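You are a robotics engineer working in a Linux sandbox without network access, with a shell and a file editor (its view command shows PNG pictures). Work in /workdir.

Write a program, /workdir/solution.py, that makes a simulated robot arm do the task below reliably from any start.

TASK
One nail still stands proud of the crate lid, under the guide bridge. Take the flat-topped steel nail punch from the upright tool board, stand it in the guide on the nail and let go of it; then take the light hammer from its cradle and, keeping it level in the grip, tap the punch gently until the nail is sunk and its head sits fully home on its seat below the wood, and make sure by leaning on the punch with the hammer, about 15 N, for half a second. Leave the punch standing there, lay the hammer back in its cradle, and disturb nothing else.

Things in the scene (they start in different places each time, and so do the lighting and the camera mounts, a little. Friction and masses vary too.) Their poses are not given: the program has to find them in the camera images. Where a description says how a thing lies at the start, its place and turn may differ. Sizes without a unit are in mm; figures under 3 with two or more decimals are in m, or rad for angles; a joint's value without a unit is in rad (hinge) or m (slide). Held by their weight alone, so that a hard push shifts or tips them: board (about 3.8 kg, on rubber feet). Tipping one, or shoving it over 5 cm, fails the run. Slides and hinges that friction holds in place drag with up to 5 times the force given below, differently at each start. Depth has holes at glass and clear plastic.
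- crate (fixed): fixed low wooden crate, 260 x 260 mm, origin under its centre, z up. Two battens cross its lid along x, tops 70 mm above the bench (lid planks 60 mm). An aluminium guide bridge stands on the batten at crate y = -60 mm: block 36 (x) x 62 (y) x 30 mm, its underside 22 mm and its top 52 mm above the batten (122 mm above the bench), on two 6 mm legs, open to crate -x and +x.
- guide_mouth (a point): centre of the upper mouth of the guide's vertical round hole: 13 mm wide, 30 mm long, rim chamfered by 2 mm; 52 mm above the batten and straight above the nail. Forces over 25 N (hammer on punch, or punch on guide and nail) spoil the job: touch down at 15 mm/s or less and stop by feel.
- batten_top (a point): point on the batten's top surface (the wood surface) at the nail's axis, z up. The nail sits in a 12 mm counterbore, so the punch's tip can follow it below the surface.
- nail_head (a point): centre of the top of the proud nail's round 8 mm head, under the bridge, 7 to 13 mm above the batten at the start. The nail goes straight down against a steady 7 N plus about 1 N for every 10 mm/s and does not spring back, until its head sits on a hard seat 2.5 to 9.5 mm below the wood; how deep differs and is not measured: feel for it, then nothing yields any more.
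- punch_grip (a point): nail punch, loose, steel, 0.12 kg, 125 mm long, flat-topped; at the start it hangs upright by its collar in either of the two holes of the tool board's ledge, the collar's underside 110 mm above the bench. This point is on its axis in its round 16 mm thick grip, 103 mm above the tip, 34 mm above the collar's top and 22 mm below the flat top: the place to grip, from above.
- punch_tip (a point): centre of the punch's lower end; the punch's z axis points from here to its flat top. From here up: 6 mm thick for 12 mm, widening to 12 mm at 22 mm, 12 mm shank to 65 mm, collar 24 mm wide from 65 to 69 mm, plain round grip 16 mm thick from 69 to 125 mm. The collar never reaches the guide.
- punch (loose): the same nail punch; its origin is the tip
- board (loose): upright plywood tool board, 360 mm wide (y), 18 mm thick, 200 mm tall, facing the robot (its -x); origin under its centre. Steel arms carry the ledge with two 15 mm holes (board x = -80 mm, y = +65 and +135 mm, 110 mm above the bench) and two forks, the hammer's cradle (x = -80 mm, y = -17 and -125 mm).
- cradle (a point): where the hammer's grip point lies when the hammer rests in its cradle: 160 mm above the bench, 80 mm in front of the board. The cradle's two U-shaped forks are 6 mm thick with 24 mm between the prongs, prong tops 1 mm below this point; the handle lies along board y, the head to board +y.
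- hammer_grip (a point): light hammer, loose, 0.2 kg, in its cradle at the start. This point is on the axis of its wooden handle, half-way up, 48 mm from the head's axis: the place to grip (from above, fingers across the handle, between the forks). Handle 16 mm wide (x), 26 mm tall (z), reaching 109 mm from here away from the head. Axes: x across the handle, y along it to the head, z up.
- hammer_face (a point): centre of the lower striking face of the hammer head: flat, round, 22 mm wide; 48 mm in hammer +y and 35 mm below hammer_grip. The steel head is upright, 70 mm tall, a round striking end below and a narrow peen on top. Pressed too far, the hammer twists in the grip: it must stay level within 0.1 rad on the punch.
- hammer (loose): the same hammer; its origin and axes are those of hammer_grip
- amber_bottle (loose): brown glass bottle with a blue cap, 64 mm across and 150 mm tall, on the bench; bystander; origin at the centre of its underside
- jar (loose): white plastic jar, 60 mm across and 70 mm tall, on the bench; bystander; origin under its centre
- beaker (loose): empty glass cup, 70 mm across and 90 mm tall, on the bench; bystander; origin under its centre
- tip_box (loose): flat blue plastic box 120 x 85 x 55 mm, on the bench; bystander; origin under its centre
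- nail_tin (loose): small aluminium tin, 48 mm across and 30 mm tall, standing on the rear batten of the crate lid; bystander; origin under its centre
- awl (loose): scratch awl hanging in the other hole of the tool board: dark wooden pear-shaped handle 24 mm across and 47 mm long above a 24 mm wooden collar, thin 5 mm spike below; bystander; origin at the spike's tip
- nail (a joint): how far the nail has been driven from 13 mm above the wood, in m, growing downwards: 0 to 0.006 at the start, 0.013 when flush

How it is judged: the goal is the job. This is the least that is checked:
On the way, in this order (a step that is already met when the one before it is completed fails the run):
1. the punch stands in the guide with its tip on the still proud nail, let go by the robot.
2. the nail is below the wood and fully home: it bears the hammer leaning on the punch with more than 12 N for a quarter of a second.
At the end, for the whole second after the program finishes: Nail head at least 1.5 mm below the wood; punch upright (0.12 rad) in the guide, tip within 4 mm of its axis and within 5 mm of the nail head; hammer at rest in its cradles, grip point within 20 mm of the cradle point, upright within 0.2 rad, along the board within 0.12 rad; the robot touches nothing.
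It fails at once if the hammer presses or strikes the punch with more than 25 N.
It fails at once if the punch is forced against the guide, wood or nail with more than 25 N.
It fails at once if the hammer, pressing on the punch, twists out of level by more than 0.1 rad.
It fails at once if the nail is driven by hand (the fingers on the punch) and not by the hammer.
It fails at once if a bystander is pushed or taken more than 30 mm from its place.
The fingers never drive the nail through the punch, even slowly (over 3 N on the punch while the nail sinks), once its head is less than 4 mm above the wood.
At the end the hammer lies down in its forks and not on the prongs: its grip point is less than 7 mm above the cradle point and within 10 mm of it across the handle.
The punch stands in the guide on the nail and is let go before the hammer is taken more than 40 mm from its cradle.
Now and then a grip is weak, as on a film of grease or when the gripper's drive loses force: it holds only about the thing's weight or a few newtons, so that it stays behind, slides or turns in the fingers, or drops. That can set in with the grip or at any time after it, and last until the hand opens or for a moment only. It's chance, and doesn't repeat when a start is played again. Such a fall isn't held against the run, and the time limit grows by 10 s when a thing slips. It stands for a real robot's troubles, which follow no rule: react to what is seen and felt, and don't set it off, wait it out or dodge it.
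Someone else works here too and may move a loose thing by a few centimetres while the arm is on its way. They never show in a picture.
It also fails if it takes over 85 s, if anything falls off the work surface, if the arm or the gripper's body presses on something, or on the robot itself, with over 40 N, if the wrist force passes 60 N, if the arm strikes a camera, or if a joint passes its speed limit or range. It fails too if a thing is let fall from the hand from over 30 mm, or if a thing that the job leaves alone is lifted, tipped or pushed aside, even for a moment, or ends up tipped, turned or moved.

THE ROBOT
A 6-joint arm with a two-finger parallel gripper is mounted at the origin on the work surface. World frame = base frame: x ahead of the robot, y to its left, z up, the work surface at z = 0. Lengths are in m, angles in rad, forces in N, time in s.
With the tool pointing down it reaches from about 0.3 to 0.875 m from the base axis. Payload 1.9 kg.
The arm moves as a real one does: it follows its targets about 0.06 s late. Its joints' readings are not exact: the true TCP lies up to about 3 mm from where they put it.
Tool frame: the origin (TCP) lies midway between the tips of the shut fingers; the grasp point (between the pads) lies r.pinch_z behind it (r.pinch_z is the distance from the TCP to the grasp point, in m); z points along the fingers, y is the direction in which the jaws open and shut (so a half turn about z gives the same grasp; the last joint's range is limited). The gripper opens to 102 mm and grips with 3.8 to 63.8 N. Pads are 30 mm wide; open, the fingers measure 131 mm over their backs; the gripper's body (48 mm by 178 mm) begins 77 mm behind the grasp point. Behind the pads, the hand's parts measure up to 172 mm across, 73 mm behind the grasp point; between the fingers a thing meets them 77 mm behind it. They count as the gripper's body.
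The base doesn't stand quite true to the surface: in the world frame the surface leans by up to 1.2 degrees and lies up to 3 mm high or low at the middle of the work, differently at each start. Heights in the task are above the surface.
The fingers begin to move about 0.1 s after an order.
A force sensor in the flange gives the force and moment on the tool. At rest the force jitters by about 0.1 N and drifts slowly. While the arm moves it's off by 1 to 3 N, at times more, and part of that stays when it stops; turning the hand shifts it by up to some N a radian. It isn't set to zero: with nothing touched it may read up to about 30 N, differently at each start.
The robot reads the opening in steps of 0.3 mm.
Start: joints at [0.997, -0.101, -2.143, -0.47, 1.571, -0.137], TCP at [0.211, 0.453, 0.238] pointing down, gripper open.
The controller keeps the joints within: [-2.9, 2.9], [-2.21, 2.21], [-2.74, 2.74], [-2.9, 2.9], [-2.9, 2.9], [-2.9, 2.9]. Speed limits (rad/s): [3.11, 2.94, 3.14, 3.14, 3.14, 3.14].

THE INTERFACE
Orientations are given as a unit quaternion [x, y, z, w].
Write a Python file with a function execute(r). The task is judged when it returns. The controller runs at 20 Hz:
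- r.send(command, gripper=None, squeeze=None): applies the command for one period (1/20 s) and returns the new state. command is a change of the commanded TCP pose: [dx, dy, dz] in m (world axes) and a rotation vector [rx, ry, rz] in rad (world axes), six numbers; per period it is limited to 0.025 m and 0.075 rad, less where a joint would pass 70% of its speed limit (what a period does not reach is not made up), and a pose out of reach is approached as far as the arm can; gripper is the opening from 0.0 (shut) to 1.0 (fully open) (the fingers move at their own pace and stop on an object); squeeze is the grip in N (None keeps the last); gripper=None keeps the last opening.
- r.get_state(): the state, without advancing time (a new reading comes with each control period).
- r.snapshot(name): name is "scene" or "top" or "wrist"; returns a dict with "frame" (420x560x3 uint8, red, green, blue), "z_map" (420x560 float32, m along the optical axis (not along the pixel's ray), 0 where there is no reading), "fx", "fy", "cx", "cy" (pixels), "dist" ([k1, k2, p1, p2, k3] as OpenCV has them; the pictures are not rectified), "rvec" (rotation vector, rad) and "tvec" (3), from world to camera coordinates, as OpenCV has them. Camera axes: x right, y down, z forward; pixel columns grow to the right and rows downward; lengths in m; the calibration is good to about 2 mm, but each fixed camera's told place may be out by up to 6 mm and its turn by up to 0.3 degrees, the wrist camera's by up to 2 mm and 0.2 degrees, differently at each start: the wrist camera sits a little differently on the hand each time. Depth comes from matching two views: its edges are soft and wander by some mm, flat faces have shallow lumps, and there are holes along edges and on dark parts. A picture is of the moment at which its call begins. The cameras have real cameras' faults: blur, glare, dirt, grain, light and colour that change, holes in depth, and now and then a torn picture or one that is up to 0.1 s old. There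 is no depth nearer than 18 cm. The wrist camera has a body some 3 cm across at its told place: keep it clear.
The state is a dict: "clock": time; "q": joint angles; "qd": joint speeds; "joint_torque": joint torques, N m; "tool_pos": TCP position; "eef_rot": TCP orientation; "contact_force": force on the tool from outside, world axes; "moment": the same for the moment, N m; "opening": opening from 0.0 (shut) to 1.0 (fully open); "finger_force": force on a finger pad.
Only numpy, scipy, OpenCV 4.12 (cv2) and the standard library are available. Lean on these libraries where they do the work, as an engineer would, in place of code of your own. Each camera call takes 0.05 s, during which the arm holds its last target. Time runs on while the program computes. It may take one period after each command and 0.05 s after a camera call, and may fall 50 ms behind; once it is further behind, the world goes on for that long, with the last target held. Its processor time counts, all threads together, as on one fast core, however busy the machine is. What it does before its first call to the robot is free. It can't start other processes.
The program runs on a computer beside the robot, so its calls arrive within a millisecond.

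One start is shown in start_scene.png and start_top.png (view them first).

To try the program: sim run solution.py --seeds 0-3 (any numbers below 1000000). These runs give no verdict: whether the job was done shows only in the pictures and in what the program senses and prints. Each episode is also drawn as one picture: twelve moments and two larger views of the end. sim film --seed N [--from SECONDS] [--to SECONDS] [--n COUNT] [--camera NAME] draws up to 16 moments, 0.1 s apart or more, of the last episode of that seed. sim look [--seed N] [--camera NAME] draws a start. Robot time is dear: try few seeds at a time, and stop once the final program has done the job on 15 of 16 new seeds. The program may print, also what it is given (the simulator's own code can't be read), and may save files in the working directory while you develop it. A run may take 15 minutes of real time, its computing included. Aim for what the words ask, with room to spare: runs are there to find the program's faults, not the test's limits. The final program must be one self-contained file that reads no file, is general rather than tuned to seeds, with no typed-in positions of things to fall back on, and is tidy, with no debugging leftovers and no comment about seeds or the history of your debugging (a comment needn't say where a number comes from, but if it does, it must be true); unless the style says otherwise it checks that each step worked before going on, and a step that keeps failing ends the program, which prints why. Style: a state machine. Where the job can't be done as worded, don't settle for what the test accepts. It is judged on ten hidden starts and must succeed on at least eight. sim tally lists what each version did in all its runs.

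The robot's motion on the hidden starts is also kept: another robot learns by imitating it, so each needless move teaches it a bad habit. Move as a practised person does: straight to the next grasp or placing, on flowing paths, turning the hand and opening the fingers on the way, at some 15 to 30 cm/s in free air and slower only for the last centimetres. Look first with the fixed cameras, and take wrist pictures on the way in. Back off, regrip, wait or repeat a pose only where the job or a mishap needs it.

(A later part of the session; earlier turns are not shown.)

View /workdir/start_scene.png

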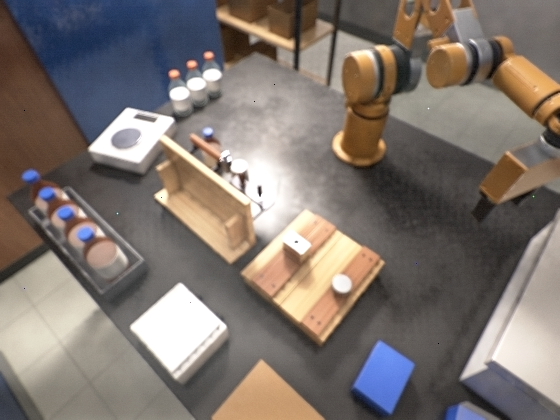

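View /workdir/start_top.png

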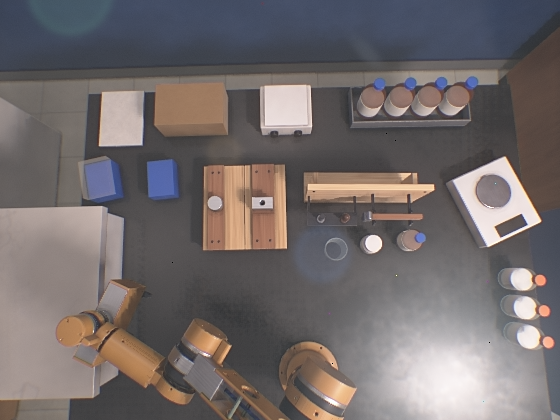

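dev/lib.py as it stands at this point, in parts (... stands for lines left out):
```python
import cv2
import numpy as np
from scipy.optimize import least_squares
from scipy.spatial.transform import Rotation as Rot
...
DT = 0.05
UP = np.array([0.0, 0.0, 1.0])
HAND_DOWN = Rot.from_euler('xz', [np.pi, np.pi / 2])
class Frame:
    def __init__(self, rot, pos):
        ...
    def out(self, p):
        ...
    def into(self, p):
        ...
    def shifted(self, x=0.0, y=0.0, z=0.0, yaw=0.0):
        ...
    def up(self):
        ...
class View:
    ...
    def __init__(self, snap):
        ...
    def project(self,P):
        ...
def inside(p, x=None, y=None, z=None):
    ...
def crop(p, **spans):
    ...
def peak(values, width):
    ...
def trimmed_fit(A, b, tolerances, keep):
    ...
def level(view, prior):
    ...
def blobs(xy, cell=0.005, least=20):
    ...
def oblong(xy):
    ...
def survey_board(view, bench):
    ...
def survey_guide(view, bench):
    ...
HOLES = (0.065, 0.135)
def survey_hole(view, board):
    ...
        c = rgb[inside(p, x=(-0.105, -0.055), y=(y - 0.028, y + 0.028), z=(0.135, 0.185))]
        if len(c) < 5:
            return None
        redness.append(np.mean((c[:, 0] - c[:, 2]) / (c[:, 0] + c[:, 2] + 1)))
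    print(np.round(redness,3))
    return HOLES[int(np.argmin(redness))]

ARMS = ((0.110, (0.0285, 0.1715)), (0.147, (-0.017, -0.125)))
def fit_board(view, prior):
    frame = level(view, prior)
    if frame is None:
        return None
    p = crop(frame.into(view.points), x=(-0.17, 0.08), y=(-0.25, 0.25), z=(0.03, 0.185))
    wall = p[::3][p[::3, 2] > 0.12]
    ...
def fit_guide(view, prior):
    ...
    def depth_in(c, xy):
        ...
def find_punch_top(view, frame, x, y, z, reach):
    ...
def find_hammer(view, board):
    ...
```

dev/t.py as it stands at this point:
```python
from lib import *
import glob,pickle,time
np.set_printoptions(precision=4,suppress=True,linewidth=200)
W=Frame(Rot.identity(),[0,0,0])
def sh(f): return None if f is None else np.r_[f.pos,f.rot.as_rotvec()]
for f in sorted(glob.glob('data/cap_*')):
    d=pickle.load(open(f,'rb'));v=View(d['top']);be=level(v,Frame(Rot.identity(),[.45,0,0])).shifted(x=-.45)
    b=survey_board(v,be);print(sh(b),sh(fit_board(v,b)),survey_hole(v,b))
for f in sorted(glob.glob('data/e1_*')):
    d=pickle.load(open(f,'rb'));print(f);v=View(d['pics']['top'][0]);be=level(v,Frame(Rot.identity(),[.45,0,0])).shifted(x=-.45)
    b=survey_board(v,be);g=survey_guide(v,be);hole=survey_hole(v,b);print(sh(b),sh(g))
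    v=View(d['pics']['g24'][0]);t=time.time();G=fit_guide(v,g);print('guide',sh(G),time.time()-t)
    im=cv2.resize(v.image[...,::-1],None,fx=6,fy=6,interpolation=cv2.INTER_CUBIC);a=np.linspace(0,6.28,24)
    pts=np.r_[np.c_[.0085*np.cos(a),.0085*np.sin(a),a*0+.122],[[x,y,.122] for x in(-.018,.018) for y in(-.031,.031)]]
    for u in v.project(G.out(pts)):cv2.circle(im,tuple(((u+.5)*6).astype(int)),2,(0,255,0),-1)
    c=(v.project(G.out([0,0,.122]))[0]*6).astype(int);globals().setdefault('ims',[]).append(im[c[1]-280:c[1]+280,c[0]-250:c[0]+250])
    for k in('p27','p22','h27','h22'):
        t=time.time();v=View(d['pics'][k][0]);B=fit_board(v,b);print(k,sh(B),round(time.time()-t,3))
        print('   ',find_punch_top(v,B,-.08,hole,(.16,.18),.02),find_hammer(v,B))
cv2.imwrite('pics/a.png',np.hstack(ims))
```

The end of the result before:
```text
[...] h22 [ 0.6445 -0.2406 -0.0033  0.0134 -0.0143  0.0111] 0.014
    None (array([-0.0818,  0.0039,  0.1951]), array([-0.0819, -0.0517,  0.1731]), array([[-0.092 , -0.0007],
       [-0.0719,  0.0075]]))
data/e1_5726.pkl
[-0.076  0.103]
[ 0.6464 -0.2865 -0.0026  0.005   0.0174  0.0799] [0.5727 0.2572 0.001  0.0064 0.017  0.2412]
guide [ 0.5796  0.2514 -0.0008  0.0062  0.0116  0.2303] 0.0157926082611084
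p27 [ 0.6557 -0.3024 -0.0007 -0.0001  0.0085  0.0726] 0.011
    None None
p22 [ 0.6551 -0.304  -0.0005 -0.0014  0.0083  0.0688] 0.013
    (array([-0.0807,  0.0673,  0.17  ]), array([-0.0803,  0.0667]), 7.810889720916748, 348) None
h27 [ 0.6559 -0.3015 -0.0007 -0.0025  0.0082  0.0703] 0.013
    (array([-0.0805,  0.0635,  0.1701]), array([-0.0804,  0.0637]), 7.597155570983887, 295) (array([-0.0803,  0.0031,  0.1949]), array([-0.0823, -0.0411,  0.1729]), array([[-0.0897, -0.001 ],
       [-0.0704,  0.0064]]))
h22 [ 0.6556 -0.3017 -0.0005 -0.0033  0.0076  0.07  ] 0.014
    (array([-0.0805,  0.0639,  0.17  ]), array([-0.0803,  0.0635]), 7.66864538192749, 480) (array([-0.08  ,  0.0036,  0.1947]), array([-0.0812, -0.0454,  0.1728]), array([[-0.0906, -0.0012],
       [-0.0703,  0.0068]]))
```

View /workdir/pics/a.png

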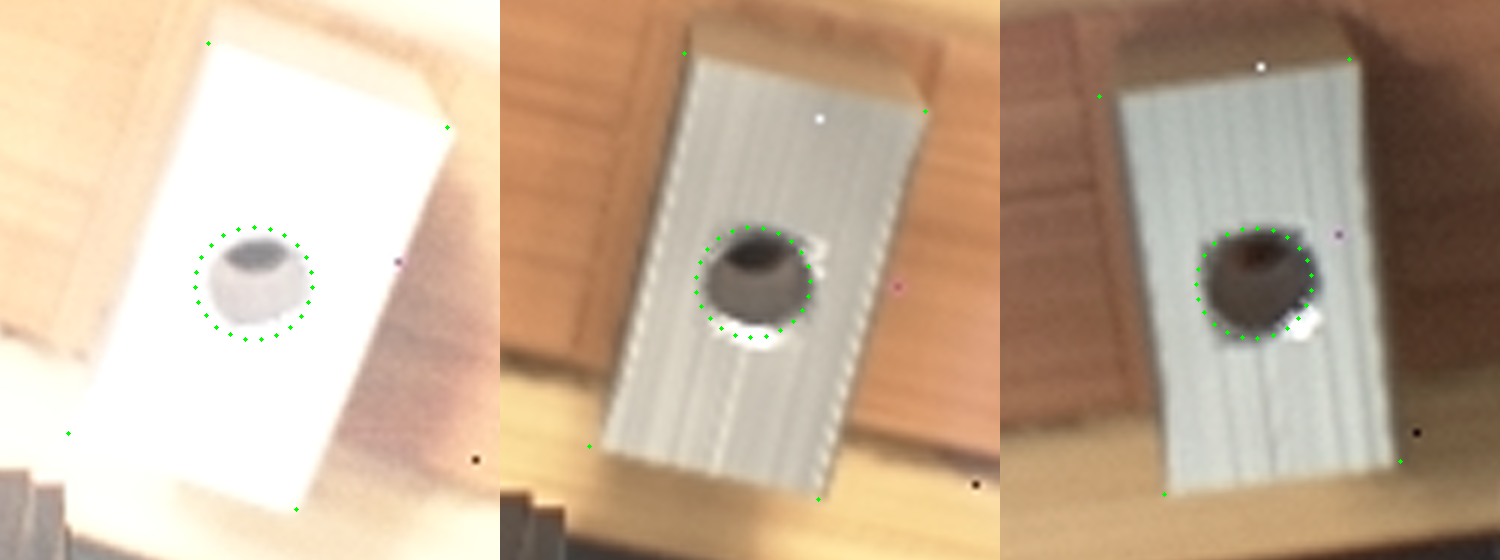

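```bash
cd /workdir; sed -i 's/(0.0285, 0.1715)/(0.030, 0.170)/; /print(np.round(redness/d' dev/lib.py
cat > dev/rec.py <<'E'

# ---- dev recorder
import pickle as _pk, traceback as _tb, os as _os
_execute = execute
class _Rec:
    def __init__(s, r):
        s.r=r; s.pinch_z=r.pinch_z; s.log=[]; s.pics=[]
    def get_state(s): return s.r.get_state()
    def send(s, c, gripper=None, squeeze=None):
        if 'INJECT' in globals(): c,gripper,squeeze=INJECT(s,c,gripper,squeeze)
        st=s.r.send(c, gripper=gripper, squeeze=squeeze); s.log.append((np.array(c),gripper,squeeze,st,TAG[0])); return st
    def snapshot(s, n):
        st=s.r.get_state(); p=s.r.snapshot(n); s.pics.append((n,p,st,TAG[0])); return p
if 'TAG' not in globals(): TAG=['']
def execute(r):
    rec=_Rec(r); s0=r.get_state()
    try: _execute(rec)
    except Exception: print(_tb.format_exc())
    import time
    name='/workdir/data/run_%d.pkl'%(time.time_ns()//100000%10**9)
    _pk.dump(dict(log=rec.log,pics=rec.pics,s0=s0),open(name,'wb')); print(name)
E
cat > dev/arm.py <<'E'

class Stroke:
    def __init__(self, shift, turn, speed, ramp):
        self.shift, self.turn = shift, turn
        cruise = max(np.linalg.norm(shift) / speed, np.linalg.norm(turn) / 1.0)
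        self.ramp = max(min(ramp, np.sqrt(cruise * ramp)), 2 * DT)
        self.duration = max(cruise, self.ramp) + self.ramp
        self.time = 0.0
    def progress(self):
        def travelled(t):
            return t / 2 - self.ramp / (2 * np.pi) * np.sin(np.pi * t / self.ramp) if t < self.ramp else t - self.ramp / 2
        total = self.duration - self.ramp
        t = min(self.time, self.duration)
        return travelled(t) / total if t < self.duration / 2 else 1 - travelled(self.duration - t) / total

class Arm:
    def __init__(self, r):
        self.r = r
        self.state = r.get_state()
        self.pos, self.rot = self.tool.pos, self.tool.rot
        self.halt()
        self.opening = self.squeeze = None
        self.tare()
    @property
    def tool(self):
        return Frame(Rot.from_quat(self.state['eef_rot']), self.state['tool_pos'])
    def tare(self):
        self.zero=np.array(self.state['contact_force'])
    @property
    def force(self):
        return self.state['contact_force']-self.zero
    def halt(self):
        self.strokes = []
        self.base = self.goal = Frame(self.rot, self.pos)
    def go(self, pos, rot=None, speed=0.28, ramp=0.45):
        rot = self.goal.rot if rot is None else rot
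        self.strokes.append(Stroke(pos - self.goal.pos, (rot * self.goal.rot.inv()).as_rotvec(), speed, ramp))
        self.goal = Frame(rot, pos)
    def command(self, pos, rot):
        self.state = self.r.send(np.r_[pos - self.pos, (rot * self.rot.inv()).as_rotvec()], gripper=self.opening, squeeze=self.squeeze)
        self.pos, self.rot = pos, rot
    def tick(self):
        pos, rot = self.base.pos, self.base.rot
        for s in self.strokes:
            s.time += DT
            u = s.progress()
            pos, rot = pos + u * s.shift, Rot.from_rotvec(u * s.turn) * rot
        self.command(pos, rot)
        if self.time_left <= 0: self.halt()
    @property
    def time_left(self):
        return max((s.duration - s.time for s in self.strokes), default=0.0)
    def run(self, early=0.0):
        while self.time_left > early + 1e-6: self.tick()
    def nudge(self, d):
        self.command(self.pos + d, self.rot); self.halt()
    def wait(self,t):
        for _ in range(round(t/DT)): self.tick()
    def look(self,n='wrist'):
        v=View(self.r.snapshot(n)); self.state=self.r.get_state(); return v
E
cat > dev/m2.py <<'E'
TAG=['']
def execute(r):
    np.set_printoptions(precision=4,suppress=True,linewidth=200)
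    a=Arm(r);v=a.look('top');be=level(v,Frame(Rot.identity(),[.45,0,0])).shifted(x=-.45)
    b=survey_board(v,be);g=survey_guide(v,be);hole=survey_hole(v,b)
    a.opening=.55;a.squeeze=30
    a.go(b.out([-.08,hole,.24]),b.rot*HAND_DOWN);a.run(1.4);TAG[0]='fly';a.look();a.tick();a.look();a.tick();a.look();a.run(.1)
    TAG[0]='p';v=a.look();B=fit_board(v,b);print('board',b.into(B.pos))
    P=find_punch_top(v,B,-.08,hole,(.16,.18),.02);print(P)
    xy=P[1] if P else (-.08,hole)
    a.go(B.out([*xy,.19]),B.rot*HAND_DOWN,.1);a.run(.3);a.go(B.out([*xy,.148-r.pinch_z]),speed=.08,ramp=.3);a.wait(.2);v=a.look();print(find_punch_top(v,B,-.08,hole,(.16,.18),.02));a.run()
    TAG[0]='close';a.wait(.1);a.tare();a.opening=0;a.wait(.8);a.look();print(a.force,a.state['opening'],a.state['finger_force'])
    TAG[0]='lift';a.go(B.out([*xy,.27]),speed=.15);a.run(.4);a.look()
    TAG[0]='carry';yaw=lambda f,h:f.shifted(yaw=(f.rot.inv()*h.rot).as_rotvec()[2])
    a.go(g.out([0,0,.255]));a.run(.35);v=a.look();G=fit_guide(v,g);a.run();a.wait(.1);v=a.look();G2=fit_guide(v,g)
    print(G and g.into(G.pos),G2 and g.into(G2.pos));G=G2 or G;G=yaw(G,B)
    TAG[0]='ins';a.go(G.out([0,0,.122+.0915+.004]),G.rot*HAND_DOWN,.08);a.run();a.wait(.2);a.tare();a.look()
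    for i in range(200):
        f=G.rot.inv().apply(a.force);lat=f[:2]-np.clip(f[:2],-.4,.4);h=G.into(a.pos)[2]-.0915-.07
        a.nudge(G.rot.apply([*np.clip(lat*.00004,-.0004,.0004),-(.012 if h>.017 else .005)*DT]))
        if f[2]>3 and h<.017 or f[2]>10:break
    print('stop',h,f,G.into(a.pos));a.wait(.3);a.look();top=G.into(a.tool.pos)+[0,0,.0335]
    TAG[0]='rel';a.opening=.5;a.wait(.4);a.go(G.out([0,0,.25]),speed=.15);a.run();v=a.look();print(top,find_punch_top(v,G,0,0,(.19,.215),.02));a.look('top')
    TAG[0]='h';a.go(B.out([-.08,-.043,.24]),B.rot*HAND_DOWN);a.run(.1);v=a.look();B=fit_board(v,B);H=find_hammer(v,B);print(H)
    grip=np.array([H[0][0],min(H[0][1]-.048,-.040),.16-r.pinch_z])
    a.go(B.out([*grip[:2],.2]),B.rot*HAND_DOWN,.1);a.run(.3);a.go(B.out(grip),speed=.08,ramp=.3);a.run()
    TAG[0]='close2';a.wait(.1);a.tare();a.opening=0;a.squeeze=63;a.wait(.8);a.look();print(a.force,a.state['opening'],a.state['finger_force'])
    TAG[0]='lift2';a.go(B.out([*grip[:2],.255]),speed=.15);a.run(.4);a.look()
    off=H[0][1]-grip[1];z0=top[2]+.035-r.pinch_z
    a.go(G.out([top[0],top[1]-off,.255]),G.rot*HAND_DOWN);a.run(.2);a.go(G.out([top[0],top[1]-off,z0+.005]),speed=.08);a.run();a.wait(.2);a.tare();a.look();a.look('scene');a.look('top')
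    TAG[0]='press'
    for i in range(300):
        f=G.rot.inv().apply(a.force);a.nudge(G.up*-(.008 if f[2]<9.5 else .002)*DT)
        if f[2]>14:break
    a.wait(.6);a.look();print(z0,G.into(a.pos),a.force)
    TAG[0]='off'
    for i in range(30):a.nudge(G.up*.0002)
    a.look();a.go(G.out([top[0],top[1]-off,.24]),speed=.1);a.run(.3)
    TAG[0]='back';a.go(B.out([*grip[:2],.235]),B.rot*HAND_DOWN);a.run(.1);v=a.look();B2=fit_board(v,B);print(B2 and B.into(B2.pos))
    a.go(B.out(grip+[0,0,.005]),speed=.1);a.run();a.wait(.1);a.tare();TAG[0]='set'
    for i in range(30):
        a.nudge(-B.up*.0005)
        if a.force[2]>3:break
    print(B.into(a.pos)-grip);a.opening=.45;a.wait(.4);a.go(B.out([*grip[:2],.23]),speed=.15);a.run();a.look()
E
cat dev/lib.py dev/arm.py dev/m2.py dev/rec.py > dev/e2.py; sim run dev/e2.py --seeds 0-1
```

```text
seed 0: ran (40.99 s, 0.09 s of it while the program computed)
  peaks (forces smoothed over 0.04 s; joint_speed as a share of its limit): {'wrist_N': 12.41, 'joint_speed': 0.28}
  printed:
    board [ 0.0022 -0.0042  0.0023]
    (array([-0.0806,  0.0664,  0.1697]), array([-0.0801,  0.0659]), 7.8550028800964355, 298)
    (array([-0.0805,  0.0663,  0.1697]), array([-0.0811,  0.066 ]), 7.92287540435791, 448)
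    [-0.4352  0.2564 -0.7261] 0.14947038054138878 29.97427791240625
    [-0.0016 -0.0027  0.0011] [-0.0019 -0.002   0.001 ]
    stop 0.010400000000000298 [-1.1019  0.202   3.343 ] [-0.0001 -0.0001  0.1717]
    [0.0009 0.0004 0.2067] (array([0.    , 0.0004, 0.206 ]), array([0.0002, 0.    ]), 7.767807483673096, 370)
    (array([-0.0824,  0.0072,  0.1944]), array([-0.0824, -0.0487,  0.1726]), array([[-0.093 ,  0.0036],
           [-0.0726,  0.0108]]))
    [0.3472 0.5637 0.156 ] 0.15445272655943507 62.99790143966675
    0.23021653334127198 [ 0.0009 -0.0476  0.2124] [-0.9136 -1.4762 14.6232]
    [-0.      0.0001  0.    ]
    [-0.    -0.    -0.001]
    /workdir/data/run_144382407.pkl
seed 1: ran (40.25 s)
  peaks (forces smoothed over 0.04 s; joint_speed as a share of its limit): {'wrist_N': 23.51, 'joint_speed': 0.29}
  printed:
    board [ 0.0077 -0.0166  0.0023]
    (array([-0.0803,  0.066 ,  0.1701]), array([-0.0804,  0.0655]), 7.799139022827148, 308)
    (array([-0.0808,  0.0663,  0.1701]), array([-0.081 ,  0.0656]), 8.196718215942383, 471)
    [-0.1152  0.2085 -0.5388] 0.14947038054138878 29.96867225272581
    [ 0.0059 -0.0073 -0.0014] [ 0.0056 -0.0072 -0.0017]
    stop 0.010499999999999649 [-1.2945 -0.1194  3.104 ] [ 0.0011 -0.0002  0.1717]
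    [0.002  0.0004 0.2071] (array([0.0007, 0.001 , 0.2066]), array([0.0007, 0.0007]), 7.952373027801514, 387)
    (array([-0.0803,  0.0037,  0.1948]), array([-0.0802, -0.0523,  0.1728]), array([[-0.0904, -0.0005],
           [-0.0708,  0.0072]]))
    [-0.2163 -0.298   0.3903] 0.15445272655943507 62.99294114112854
    0.23056351327198485 [ 0.002  -0.0476  0.2132] [-0.9057 -0.94   14.4388]
    [ 0. -0.  0.]
    [ 0.     -0.     -0.0055]
    /workdir/data/run_144490316.pkl
seed 0 drawn, picture: /workdir/pics/film_11_0.png
seed 1 drawn, picture: /workdir/pics/film_11_1.png
2 run
```

View /workdir/pics/film_11_1.png

```bash
cd /workdir; cat > dev/plot.py <<'E'
import pickle,sys,numpy as np,cv2
def load(f): return pickle.load(open(f,'rb'))
def plot(d,t0=0,t1=1e9,W=1700,H=190):
    cmd=d['s0']['tool_pos']+np.cumsum([l[0][:3] for l in d['log']],0)
    S=[l[3] for l in d['log']];t=np.array([s['clock'] for s in S]);k=(t>=t0)&(t<=t1)
    g=lambda n:np.array([s[n] for s in S])[k];t=t[k];cmd=cmd[k];tags=np.array([l[4] for l in d['log']])[k]
    F=g('contact_force');M=g('moment');P=g('tool_pos')
    rows=[('z cmd/act mm',np.c_[cmd[:,2],P[:,2]]*1e3),('speed',np.linalg.norm(np.gradient(P,t,axis=0),axis=1)[:,None]*1e3),('F',F-F[0]),('M',M-M[0]),('open mm/ff',np.c_[g('opening')*102,g('finger_force')])]
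    out=[]
    for n,y in rows:
        im=np.full((H,W,3),255,np.uint8);lo,hi=y.min(),y.max()+1e-9;X=((t-t[0])/(t[-1]-t[0])*(W-1))
        for s in np.arange(np.ceil(t[0]),t[-1]):
            x=int((s-t[0])/(t[-1]-t[0])*W);cv2.line(im,(x,0),(x,H),(225,)*3);cv2.putText(im,'%d'%s,(x,H-3),0,.35,(0,0,0))
        for i in range(y.shape[1]):cv2.polylines(im,[np.c_[X,(H-15)-(y[:,i]-lo)/(hi-lo)*(H-30)].astype(np.int32)],False,[(0,0,255),(0,150,0),(255,0,0)][i],1,16)
        cv2.putText(im,'%s %.2f..%.2f'%(n,lo,hi),(5,12),0,.45,(0,0,0))
        if n=='speed':
            for i in range(1,len(t)):
                if tags[i]!=tags[i-1]:cv2.putText(im,tags[i],(int(X[i]),30+12*(i%3)),0,.4,(120,0,120))
        out.append(im)
    return np.vstack(out)
if __name__=='__main__':
    cv2.imwrite('pics/a.png',plot(load(sys.argv[1]),*map(float,sys.argv[2:])))
E
python3 dev/plot.py data/run_144490316.pkl; cat > dev/t.py <<'E'
from plot import *
np.set_printoptions(precision=3,suppress=True,linewidth=200)
ims=[]
for f in('data/run_144382407.pkl','data/run_144490316.pkl'):
    d=load(f);cmd=d['s0']['tool_pos']+np.cumsum([l[0][:3] for l in d['log']],0)
    for tag,n in(('ins',16),('press',50),('off',16),('set',14)):
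        idx=[i for i,l in enumerate(d['log']) if l[4]==tag];print(tag);F0=d['log'][idx[0]][3]
        for i in (idx[-n:] if tag in('ins','press') else idx[:n])[::2 if tag=='press' else 1]:
            s=d['log'][i][3];print('  %.2f %.2f %.2f'%(s['clock'],cmd[i,2]*1e3,s['tool_pos'][2]*1e3),s['contact_force']-F0['contact_force'],s['moment']-F0['moment'])
    print([(p[0],p[3]) for p in d['pics']])
    sel=[p for p in d['pics'] if p[0]=='wrist' and p[3] in('lift','carry','ins','close2','lift2','press')]
    row=[]
    for p in [sel[i] for i in(0,2,4,5,7,8)]:
        z=p[1]['z_map'];c=cv2.applyColorMap(np.clip((z-.17)/.2*255,0,255).astype(np.uint8),cv2.COLORMAP_TURBO);c[z==0]=0
        row.append(cv2.resize(np.vstack([p[1]['frame'][100:330,230:370,::-1],c[100:260,230:370]]),None,fx=2,fy=2,interpolation=0))
    ims.append(np.hstack(row))
cv2.imwrite('pics/b.png',np.vstack(ims))
E
python3 dev/t.py
```

View /workdir/pics/a.png

View /workdir/pics/b.png

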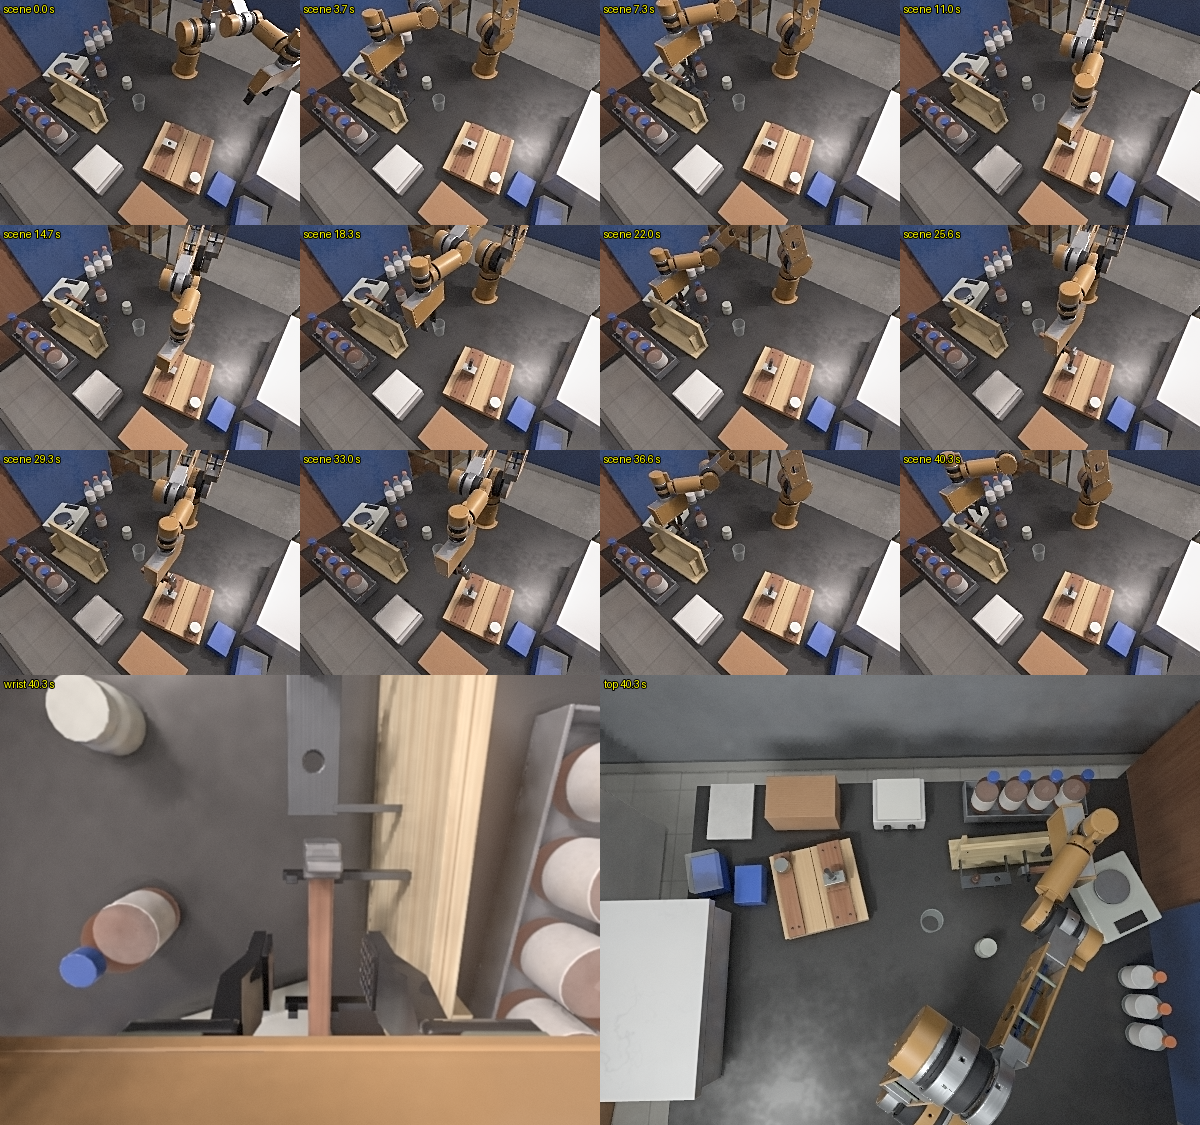

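```text
ins
  13.70 178.87 179.89 [ 0.106  0.046 -0.093] [-0.001 -0.01  -0.006]
  13.75 178.62 179.64 [ 0.031  0.163 -0.016] [-0.    -0.022 -0.003]
  13.80 178.37 179.38 [ 0.018 -0.089  0.089] [-0.005 -0.015 -0.008]
  13.85 178.12 179.13 [0.072 0.213 0.069] [ 0.004 -0.019 -0.002]
  13.90 177.87 178.89 [-0.08   0.219  0.211] [ 0.003 -0.018 -0.013]
  13.95 177.62 178.64 [-0.392  0.311  0.173] [-0.01  -0.025 -0.005]
  14.00 177.37 178.40 [0.047 0.512 0.309] [-0.004 -0.027 -0.009]
  14.05 177.12 178.27 [-0.671  0.536  2.224] [-0.021  0.107 -0.007]
  14.10 176.87 178.27 [-0.847  0.417  3.505] [-0.021  0.179 -0.008]
  14.15 176.62 178.24 [-1.01   0.635  4.555] [-0.027  0.255 -0.012]
  14.20 176.62 178.21 [-1.12   0.258  6.201] [-0.039  0.345 -0.007]
  14.25 176.62 178.19 [-1.398  0.18   6.964] [-0.037  0.383 -0.002]
  14.30 176.62 178.20 [-1.29   0.255  6.843] [-0.043  0.388 -0.003]
  14.35 176.62 178.20 [-1.381  0.085  6.908] [-0.041  0.385 -0.005]
  14.40 176.62 178.19 [-1.257  0.15   6.687] [-0.041  0.379 -0.004]
  14.45 176.62 178.20 [-1.483  0.106  6.847] [-0.044  0.384 -0.005]
press
  30.15 220.35 223.52 [-0.271 -0.349 11.766] [0.385 0.217 0.027]
  30.25 220.15 223.32 [-0.169 -0.125 11.47 ] [0.386 0.225 0.031]
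  30.35 219.95 223.12 [ 0.108 -0.155 11.365] [0.38  0.218 0.038]
  30.45 219.75 222.92 [ 0.022 -0.321 11.588] [0.371 0.225 0.031]
  30.55 219.55 222.72 [ 0.022 -0.676 11.612] [0.362 0.229 0.034]
  30.65 219.35 222.52 [ 0.054 -0.27  11.733] [0.361 0.234 0.044]
  30.75 219.15 222.32 [-0.257 -0.189 11.906] [0.364 0.243 0.036]
  30.85 218.95 222.11 [ 0.113 -0.228 11.987] [0.352 0.251 0.042]
  30.95 218.75 221.90 [-0.297 -0.49  12.33 ] [0.343 0.263 0.042]
  31.05 218.55 221.72 [-0.262 -0.386 11.876] [0.333 0.261 0.048]
  31.15 218.35 221.51 [-0.166 -0.607 12.157] [0.337 0.26  0.043]
  31.25 218.15 221.31 [ 0.121 -0.532 11.647] [0.329 0.263 0.049]
  31.35 217.95 221.10 [-0.078 -0.605 11.893] [0.321 0.264 0.048]
  31.45 217.75 220.90 [-0.108 -0.697 12.084] [0.312 0.276 0.051]
  31.55 217.55 220.69 [-0.187 -0.702 12.137] [0.311 0.287 0.042]
  31.65 217.35 220.49 [-0.293 -0.799 12.037] [0.314 0.295 0.048]
  31.75 217.15 220.28 [-0.424 -0.464 12.031] [0.309 0.301 0.054]
  31.85 216.95 220.22 [-0.882 -0.629 13.38 ] [0.304 0.438 0.087]
  31.95 216.75 220.19 [-1.641 -1.201 14.323] [0.273 0.59  0.109]
  32.05 216.65 220.16 [-1.575 -1.274 15.091] [0.322 0.623 0.125]
  32.15 216.65 220.16 [-0.894 -1.001 15.063] [0.374 0.504 0.088]
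  32.25 216.65 220.16 [-0.857 -0.915 14.82 ] [0.384 0.485 0.092]
  32.35 216.65 220.16 [-1.189 -0.804 14.77 ] [0.385 0.492 0.089]
  32.45 216.65 220.17 [-0.879 -0.983 14.718] [0.386 0.486 0.095]
  32.55 216.65 220.16 [-0.941 -1.008 14.842] [0.385 0.495 0.089]
off
  32.70 216.85 220.16 [0. 0. 0.] [0. 0. 0.]
  32.75 217.05 220.16 [ 0.068 -0.065  0.063] [ 0.007 -0.006 -0.007]
  32.80 217.25 220.16 [-0.018  0.018 -0.173] [ 0.013 -0.004  0.003]
  32.85 217.45 220.17 [-0.279 -0.126 -0.069] [ 0.013 -0.007 -0.   ]
  32.90 217.65 220.16 [ 0.323  0.127 -0.029] [ 0.022 -0.103 -0.027]
  32.95 217.85 220.19 [ 0.975  0.306 -1.418] [ 0.018 -0.229 -0.046]
  33.00 218.05 220.22 [ 1.033  0.62  -1.951] [ 0.061 -0.313 -0.064]
  33.05 218.25 220.24 [ 1.284  1.039 -2.82 ] [ 0.076 -0.346 -0.078]
  33.10 218.45 220.25 [ 1.275  1.217 -3.334] [ 0.063 -0.365 -0.083]
  33.15 218.65 220.28 [ 1.658  1.199 -4.332] [ 0.033 -0.381 -0.079]
  33.20 218.85 220.30 [ 1.501  1.021 -4.926] [-0.006 -0.392 -0.077]
  33.25 219.05 220.31 [ 1.647  1.17  -5.631] [-0.036 -0.407 -0.083]
  33.30 219.25 220.32 [ 1.614  1.183 -6.451] [-0.055 -0.418 -0.076]
  33.35 219.45 220.35 [ 1.959  0.988 -7.045] [-0.092 -0.433 -0.075]
  33.40 219.65 220.37 [ 1.668  1.322 -7.625] [-0.117 -0.447 -0.087]
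  33.45 219.85 220.36 [ 1.588  1.402 -7.904] [-0.133 -0.465 -0.086]
set
  37.60 154.59 155.72 [0. 0. 0.] [0. 0. 0.]
  37.65 154.09 155.87 [-0.03  -0.246  0.53 ] [-0.003 -0.007 -0.001]
  37.70 153.59 155.93 [ 0.027 -0.271  0.415] [ 0.005  0.    -0.005]
  37.75 153.09 155.61 [ 0.14  -0.36   0.586] [-0.006  0.006 -0.004]
  37.80 152.59 154.96 [-0.186  0.15   0.423] [ 0.009  0.008 -0.005]
  37.85 152.09 154.15 [-0.272 -0.075  0.627] [ 0.007 -0.003 -0.01 ]
  37.90 151.59 153.35 [-0.342 -0.223  0.994] [ 0.004  0.003 -0.   ]
  37.95 151.09 152.63 [0.315 0.315 0.553] [ 0.021  0.001 -0.009]
  38.00 150.59 152.00 [0.191 0.487 0.052] [ 0.013 -0.    -0.009]
  38.05 150.09 151.45 [-0.249  0.199  0.135] [ 0.015  0.004 -0.006]
  38.10 149.59 150.94 [0.099 0.112 0.738] [ 0.011 -0.007 -0.01 ]
  38.15 149.09 150.74 [-0.723  0.293  3.783] [ 0.107  0.122 -0.006]
  38.20 149.09 150.71 [-0.465 -0.128  5.579] [0.132 0.15  0.006]
  38.25 149.09 150.71 [-0.414 -0.382  5.515] [0.093 0.123 0.003]
[('top', ''), ('wrist', 'fly'), ('wrist', 'fly'), ('wrist', 'fly'), ('wrist', 'p'), ('wrist', 'p'), ('wrist', 'close'), ('wrist', 'lift'), ('wrist', 'carry'), ('wrist', 'carry'), ('wrist', 'ins'), ('wrist', 'ins'), ('wrist', 'rel'), ('top', 'rel'), ('wrist', 'h'), ('wrist', 'close2'), ('wrist', 'lift2'), ('wrist', 'lift2'), ('scene', 'lift2'), ('top', 'lift2'), ('wrist', 'press'), ('wrist', 'off'), ('wrist', 'back'), ('wrist', 'set')]
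ins
  14.90 173.14 174.11 [0.071 0.05  0.089] [-0.032 -0.07   0.001]
  14.95 172.89 173.84 [-0.195 -0.061  0.104] [-0.028 -0.07   0.004]
  15.00 172.64 173.59 [ 0.127 -0.287  0.283] [-0.022 -0.057  0.004]
  15.05 172.39 173.35 [-0.275  0.074  0.13 ] [-0.013 -0.046  0.001]
  15.10 172.14 173.11 [-0.148 -0.65   0.322] [-0.015 -0.042  0.007]
  15.15 171.89 172.88 [-0.268 -0.592  0.132] [-0.009 -0.038  0.002]
  15.20 171.64 172.79 [-0.539 -0.52   1.881] [-0.031  0.099 -0.001]
  15.25 171.39 172.78 [-0.779 -0.26   2.534] [-0.05   0.172  0.007]
  15.30 171.14 172.75 [-1.201 -0.225  3.553] [-0.055  0.211  0.006]
  15.35 170.89 172.73 [-1.054 -0.517  5.264] [-0.07   0.31   0.002]
  15.40 170.89 172.71 [-1.246 -0.464  6.552] [-0.081  0.388  0.004]
  15.45 170.89 172.69 [-1.425 -0.704  6.926] [-0.085  0.412  0.009]
  15.50 170.89 172.70 [-1.417 -0.605  6.768] [-0.092  0.413  0.005]
  15.55 170.89 172.70 [-1.432 -0.607  6.847] [-0.086  0.398 -0.003]
  15.60 170.89 172.70 [-1.436 -0.625  6.856] [-0.087  0.407  0.001]
  15.65 170.89 172.70 [-1.393 -0.542  6.799] [-0.09   0.406  0.002]
press
  28.20 219.60 220.80 [ 0.279 -0.11   1.391] [-0.074 -0.027  0.007]
  28.30 218.80 219.94 [ 0.416 -0.051  1.01 ] [ 0.014 -0.02  -0.001]
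  28.40 218.00 219.11 [ 0.461 -0.337  1.063] [ 0.014 -0.02  -0.001]
  28.50 217.20 218.43 [ 0.308 -0.226  2.81 ] [0.09  0.019 0.002]
  28.60 216.40 218.20 [-0.084 -0.62   4.505] [0.143 0.06  0.019]
  28.70 215.60 217.93 [-0.434 -0.736  6.672] [0.203 0.113 0.027]
  28.80 214.80 217.69 [-0.485 -0.575  9.7  ] [0.316 0.151 0.031]
  28.90 214.30 217.51 [-0.461 -0.434 11.24 ] [0.408 0.165 0.04 ]
  29.00 214.10 217.48 [-0.579 -0.455 11.554] [0.402 0.206 0.046]
  29.10 213.90 217.46 [-0.547 -0.296 11.478] [0.43  0.186 0.034]
  29.20 213.70 217.42 [-0.381 -0.339 12.222] [0.46  0.174 0.029]
  29.30 213.50 217.36 [-0.719 -0.429 12.561] [0.464 0.204 0.043]
  29.40 213.30 217.34 [-0.638 -0.267 12.915] [0.496 0.18  0.036]
  29.50 213.10 217.28 [-0.803 -0.404 13.514] [0.493 0.229 0.042]
  29.60 212.90 217.15 [-0.408 -0.379 13.832] [0.523 0.185 0.039]
  29.70 212.70 217.00 [-0.643 -0.463 13.796] [0.509 0.221 0.046]
  29.80 212.50 216.86 [-0.89  -0.814 14.134] [0.488 0.24  0.047]
  29.90 212.30 216.71 [-0.518 -0.666 14.044] [0.5   0.189 0.04 ]
  30.00 212.10 216.57 [-0.655 -0.692 14.357] [0.493 0.227 0.044]
  30.10 212.00 216.43 [-1.127 -0.919 14.858] [0.482 0.246 0.053]
  30.20 212.00 216.38 [-1.055 -0.988 14.672] [0.476 0.246 0.054]
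  30.30 212.00 216.39 [-0.956 -0.955 14.888] [0.476 0.248 0.05 ]
  30.40 212.00 216.38 [-0.912 -0.818 14.691] [0.475 0.248 0.043]
  30.50 212.00 216.39 [-1.067 -0.875 14.897] [0.479 0.253 0.054]
  30.60 212.00 216.38 [-0.927 -0.787 14.752] [0.475 0.249 0.052]
off
  30.75 212.20 216.38 [0. 0. 0.] [0. 0. 0.]
  30.80 212.40 216.39 [ 0.119  0.017 -0.008] [-0.006  0.002 -0.001]
  30.85 212.60 216.39 [ 0.026 -0.068  0.016] [-0.005 -0.002  0.004]
  30.90 212.80 216.38 [ 0.022 -0.07  -0.084] [-0.004  0.001  0.004]
  30.95 213.00 216.39 [ 0.075  0.036 -0.089] [ 0.001  0.003 -0.003]
  31.00 213.20 216.36 [ 0.391 -0.051  0.085] [ 0.004 -0.033 -0.004]
  31.05 213.40 216.30 [ 0.341  0.227 -0.502] [ 0.023 -0.086 -0.016]
  31.10 213.60 216.31 [ 0.961  0.218 -1.142] [ 0.013 -0.138 -0.029]
  31.15 213.80 216.36 [ 0.838  0.615 -1.931] [ 0.008 -0.196 -0.043]
  31.20 214.00 216.40 [ 1.182  0.795 -2.293] [-0.006 -0.233 -0.051]
  31.25 214.20 216.45 [ 1.348  0.791 -2.954] [-0.006 -0.27  -0.059]
  31.30 214.40 216.47 [ 1.391  0.514 -3.446] [-0.016 -0.295 -0.068]
  31.35 214.60 216.51 [ 1.395  0.724 -3.898] [-0.011 -0.312 -0.071]
  31.40 214.80 216.54 [ 1.44  0.75 -4.52] [-0.015 -0.333 -0.075]
  31.45 215.00 216.58 [ 1.116  0.562 -4.771] [-0.06  -0.315 -0.068]
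  31.50 215.20 216.63 [ 1.241  0.604 -5.231] [-0.071 -0.333 -0.074]
set
  36.45 153.11 157.82 [0. 0. 0.] [0. 0. 0.]
  36.50 152.61 157.86 [ 0.597 -0.111 -0.278] [-0.019 -0.072  0.002]
  36.55 152.11 157.78 [-0.217  0.101  0.831] [-0.081  0.06   0.001]
  36.60 151.61 157.64 [-0.989 -0.037  2.531] [-0.132  0.229 -0.003]
  36.65 151.11 157.37 [-0.217 -0.248  1.965] [-0.197  0.081  0.047]
  36.70 150.61 156.92 [-0.212 -0.641  2.392] [-0.198  0.066  0.044]
  36.75 150.11 156.42 [-0.144 -0.37   2.782] [-0.2    0.072  0.03 ]
  36.80 149.61 155.90 [-0.535 -0.28   1.75 ] [-0.18   0.109  0.049]
  36.85 149.11 155.38 [-0.582  0.125  2.909] [-0.146  0.166  0.051]
  36.90 148.61 154.87 [-1.225 -0.4    2.394] [-0.066  0.219  0.023]
  36.95 148.11 154.26 [-0.199 -0.446  1.997] [-0.031  0.087  0.028]
  37.00 147.61 153.61 [-0.104 -0.271  1.896] [0.002 0.06  0.036]
  37.05 147.11 153.05 [-0.162 -0.177  1.845] [0.017 0.06  0.031]
  37.10 146.61 152.52 [0.005 0.208 1.858] [0.028 0.057 0.03 ]
[('top', ''), ('wrist', 'fly'), ('wrist', 'fly'), ('wrist', 'fly'), ('wrist', 'p'), ('wrist', 'p'), ('wrist', 'close'), ('wrist', 'lift'), ('wrist', 'carry'), ('wrist', 'carry'), ('wrist', 'ins'), ('wrist', 'ins'), ('wrist', 'rel'), ('top', 'rel'), ('wrist', 'h'), ('wrist', 'close2'), ('wrist', 'lift2'), ('wrist', 'lift2'), ('scene', 'lift2'), ('top', 'lift2'), ('wrist', 'press'), ('wrist', 'off'), ('wrist', 'back'), ('wrist', 'set')]
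```

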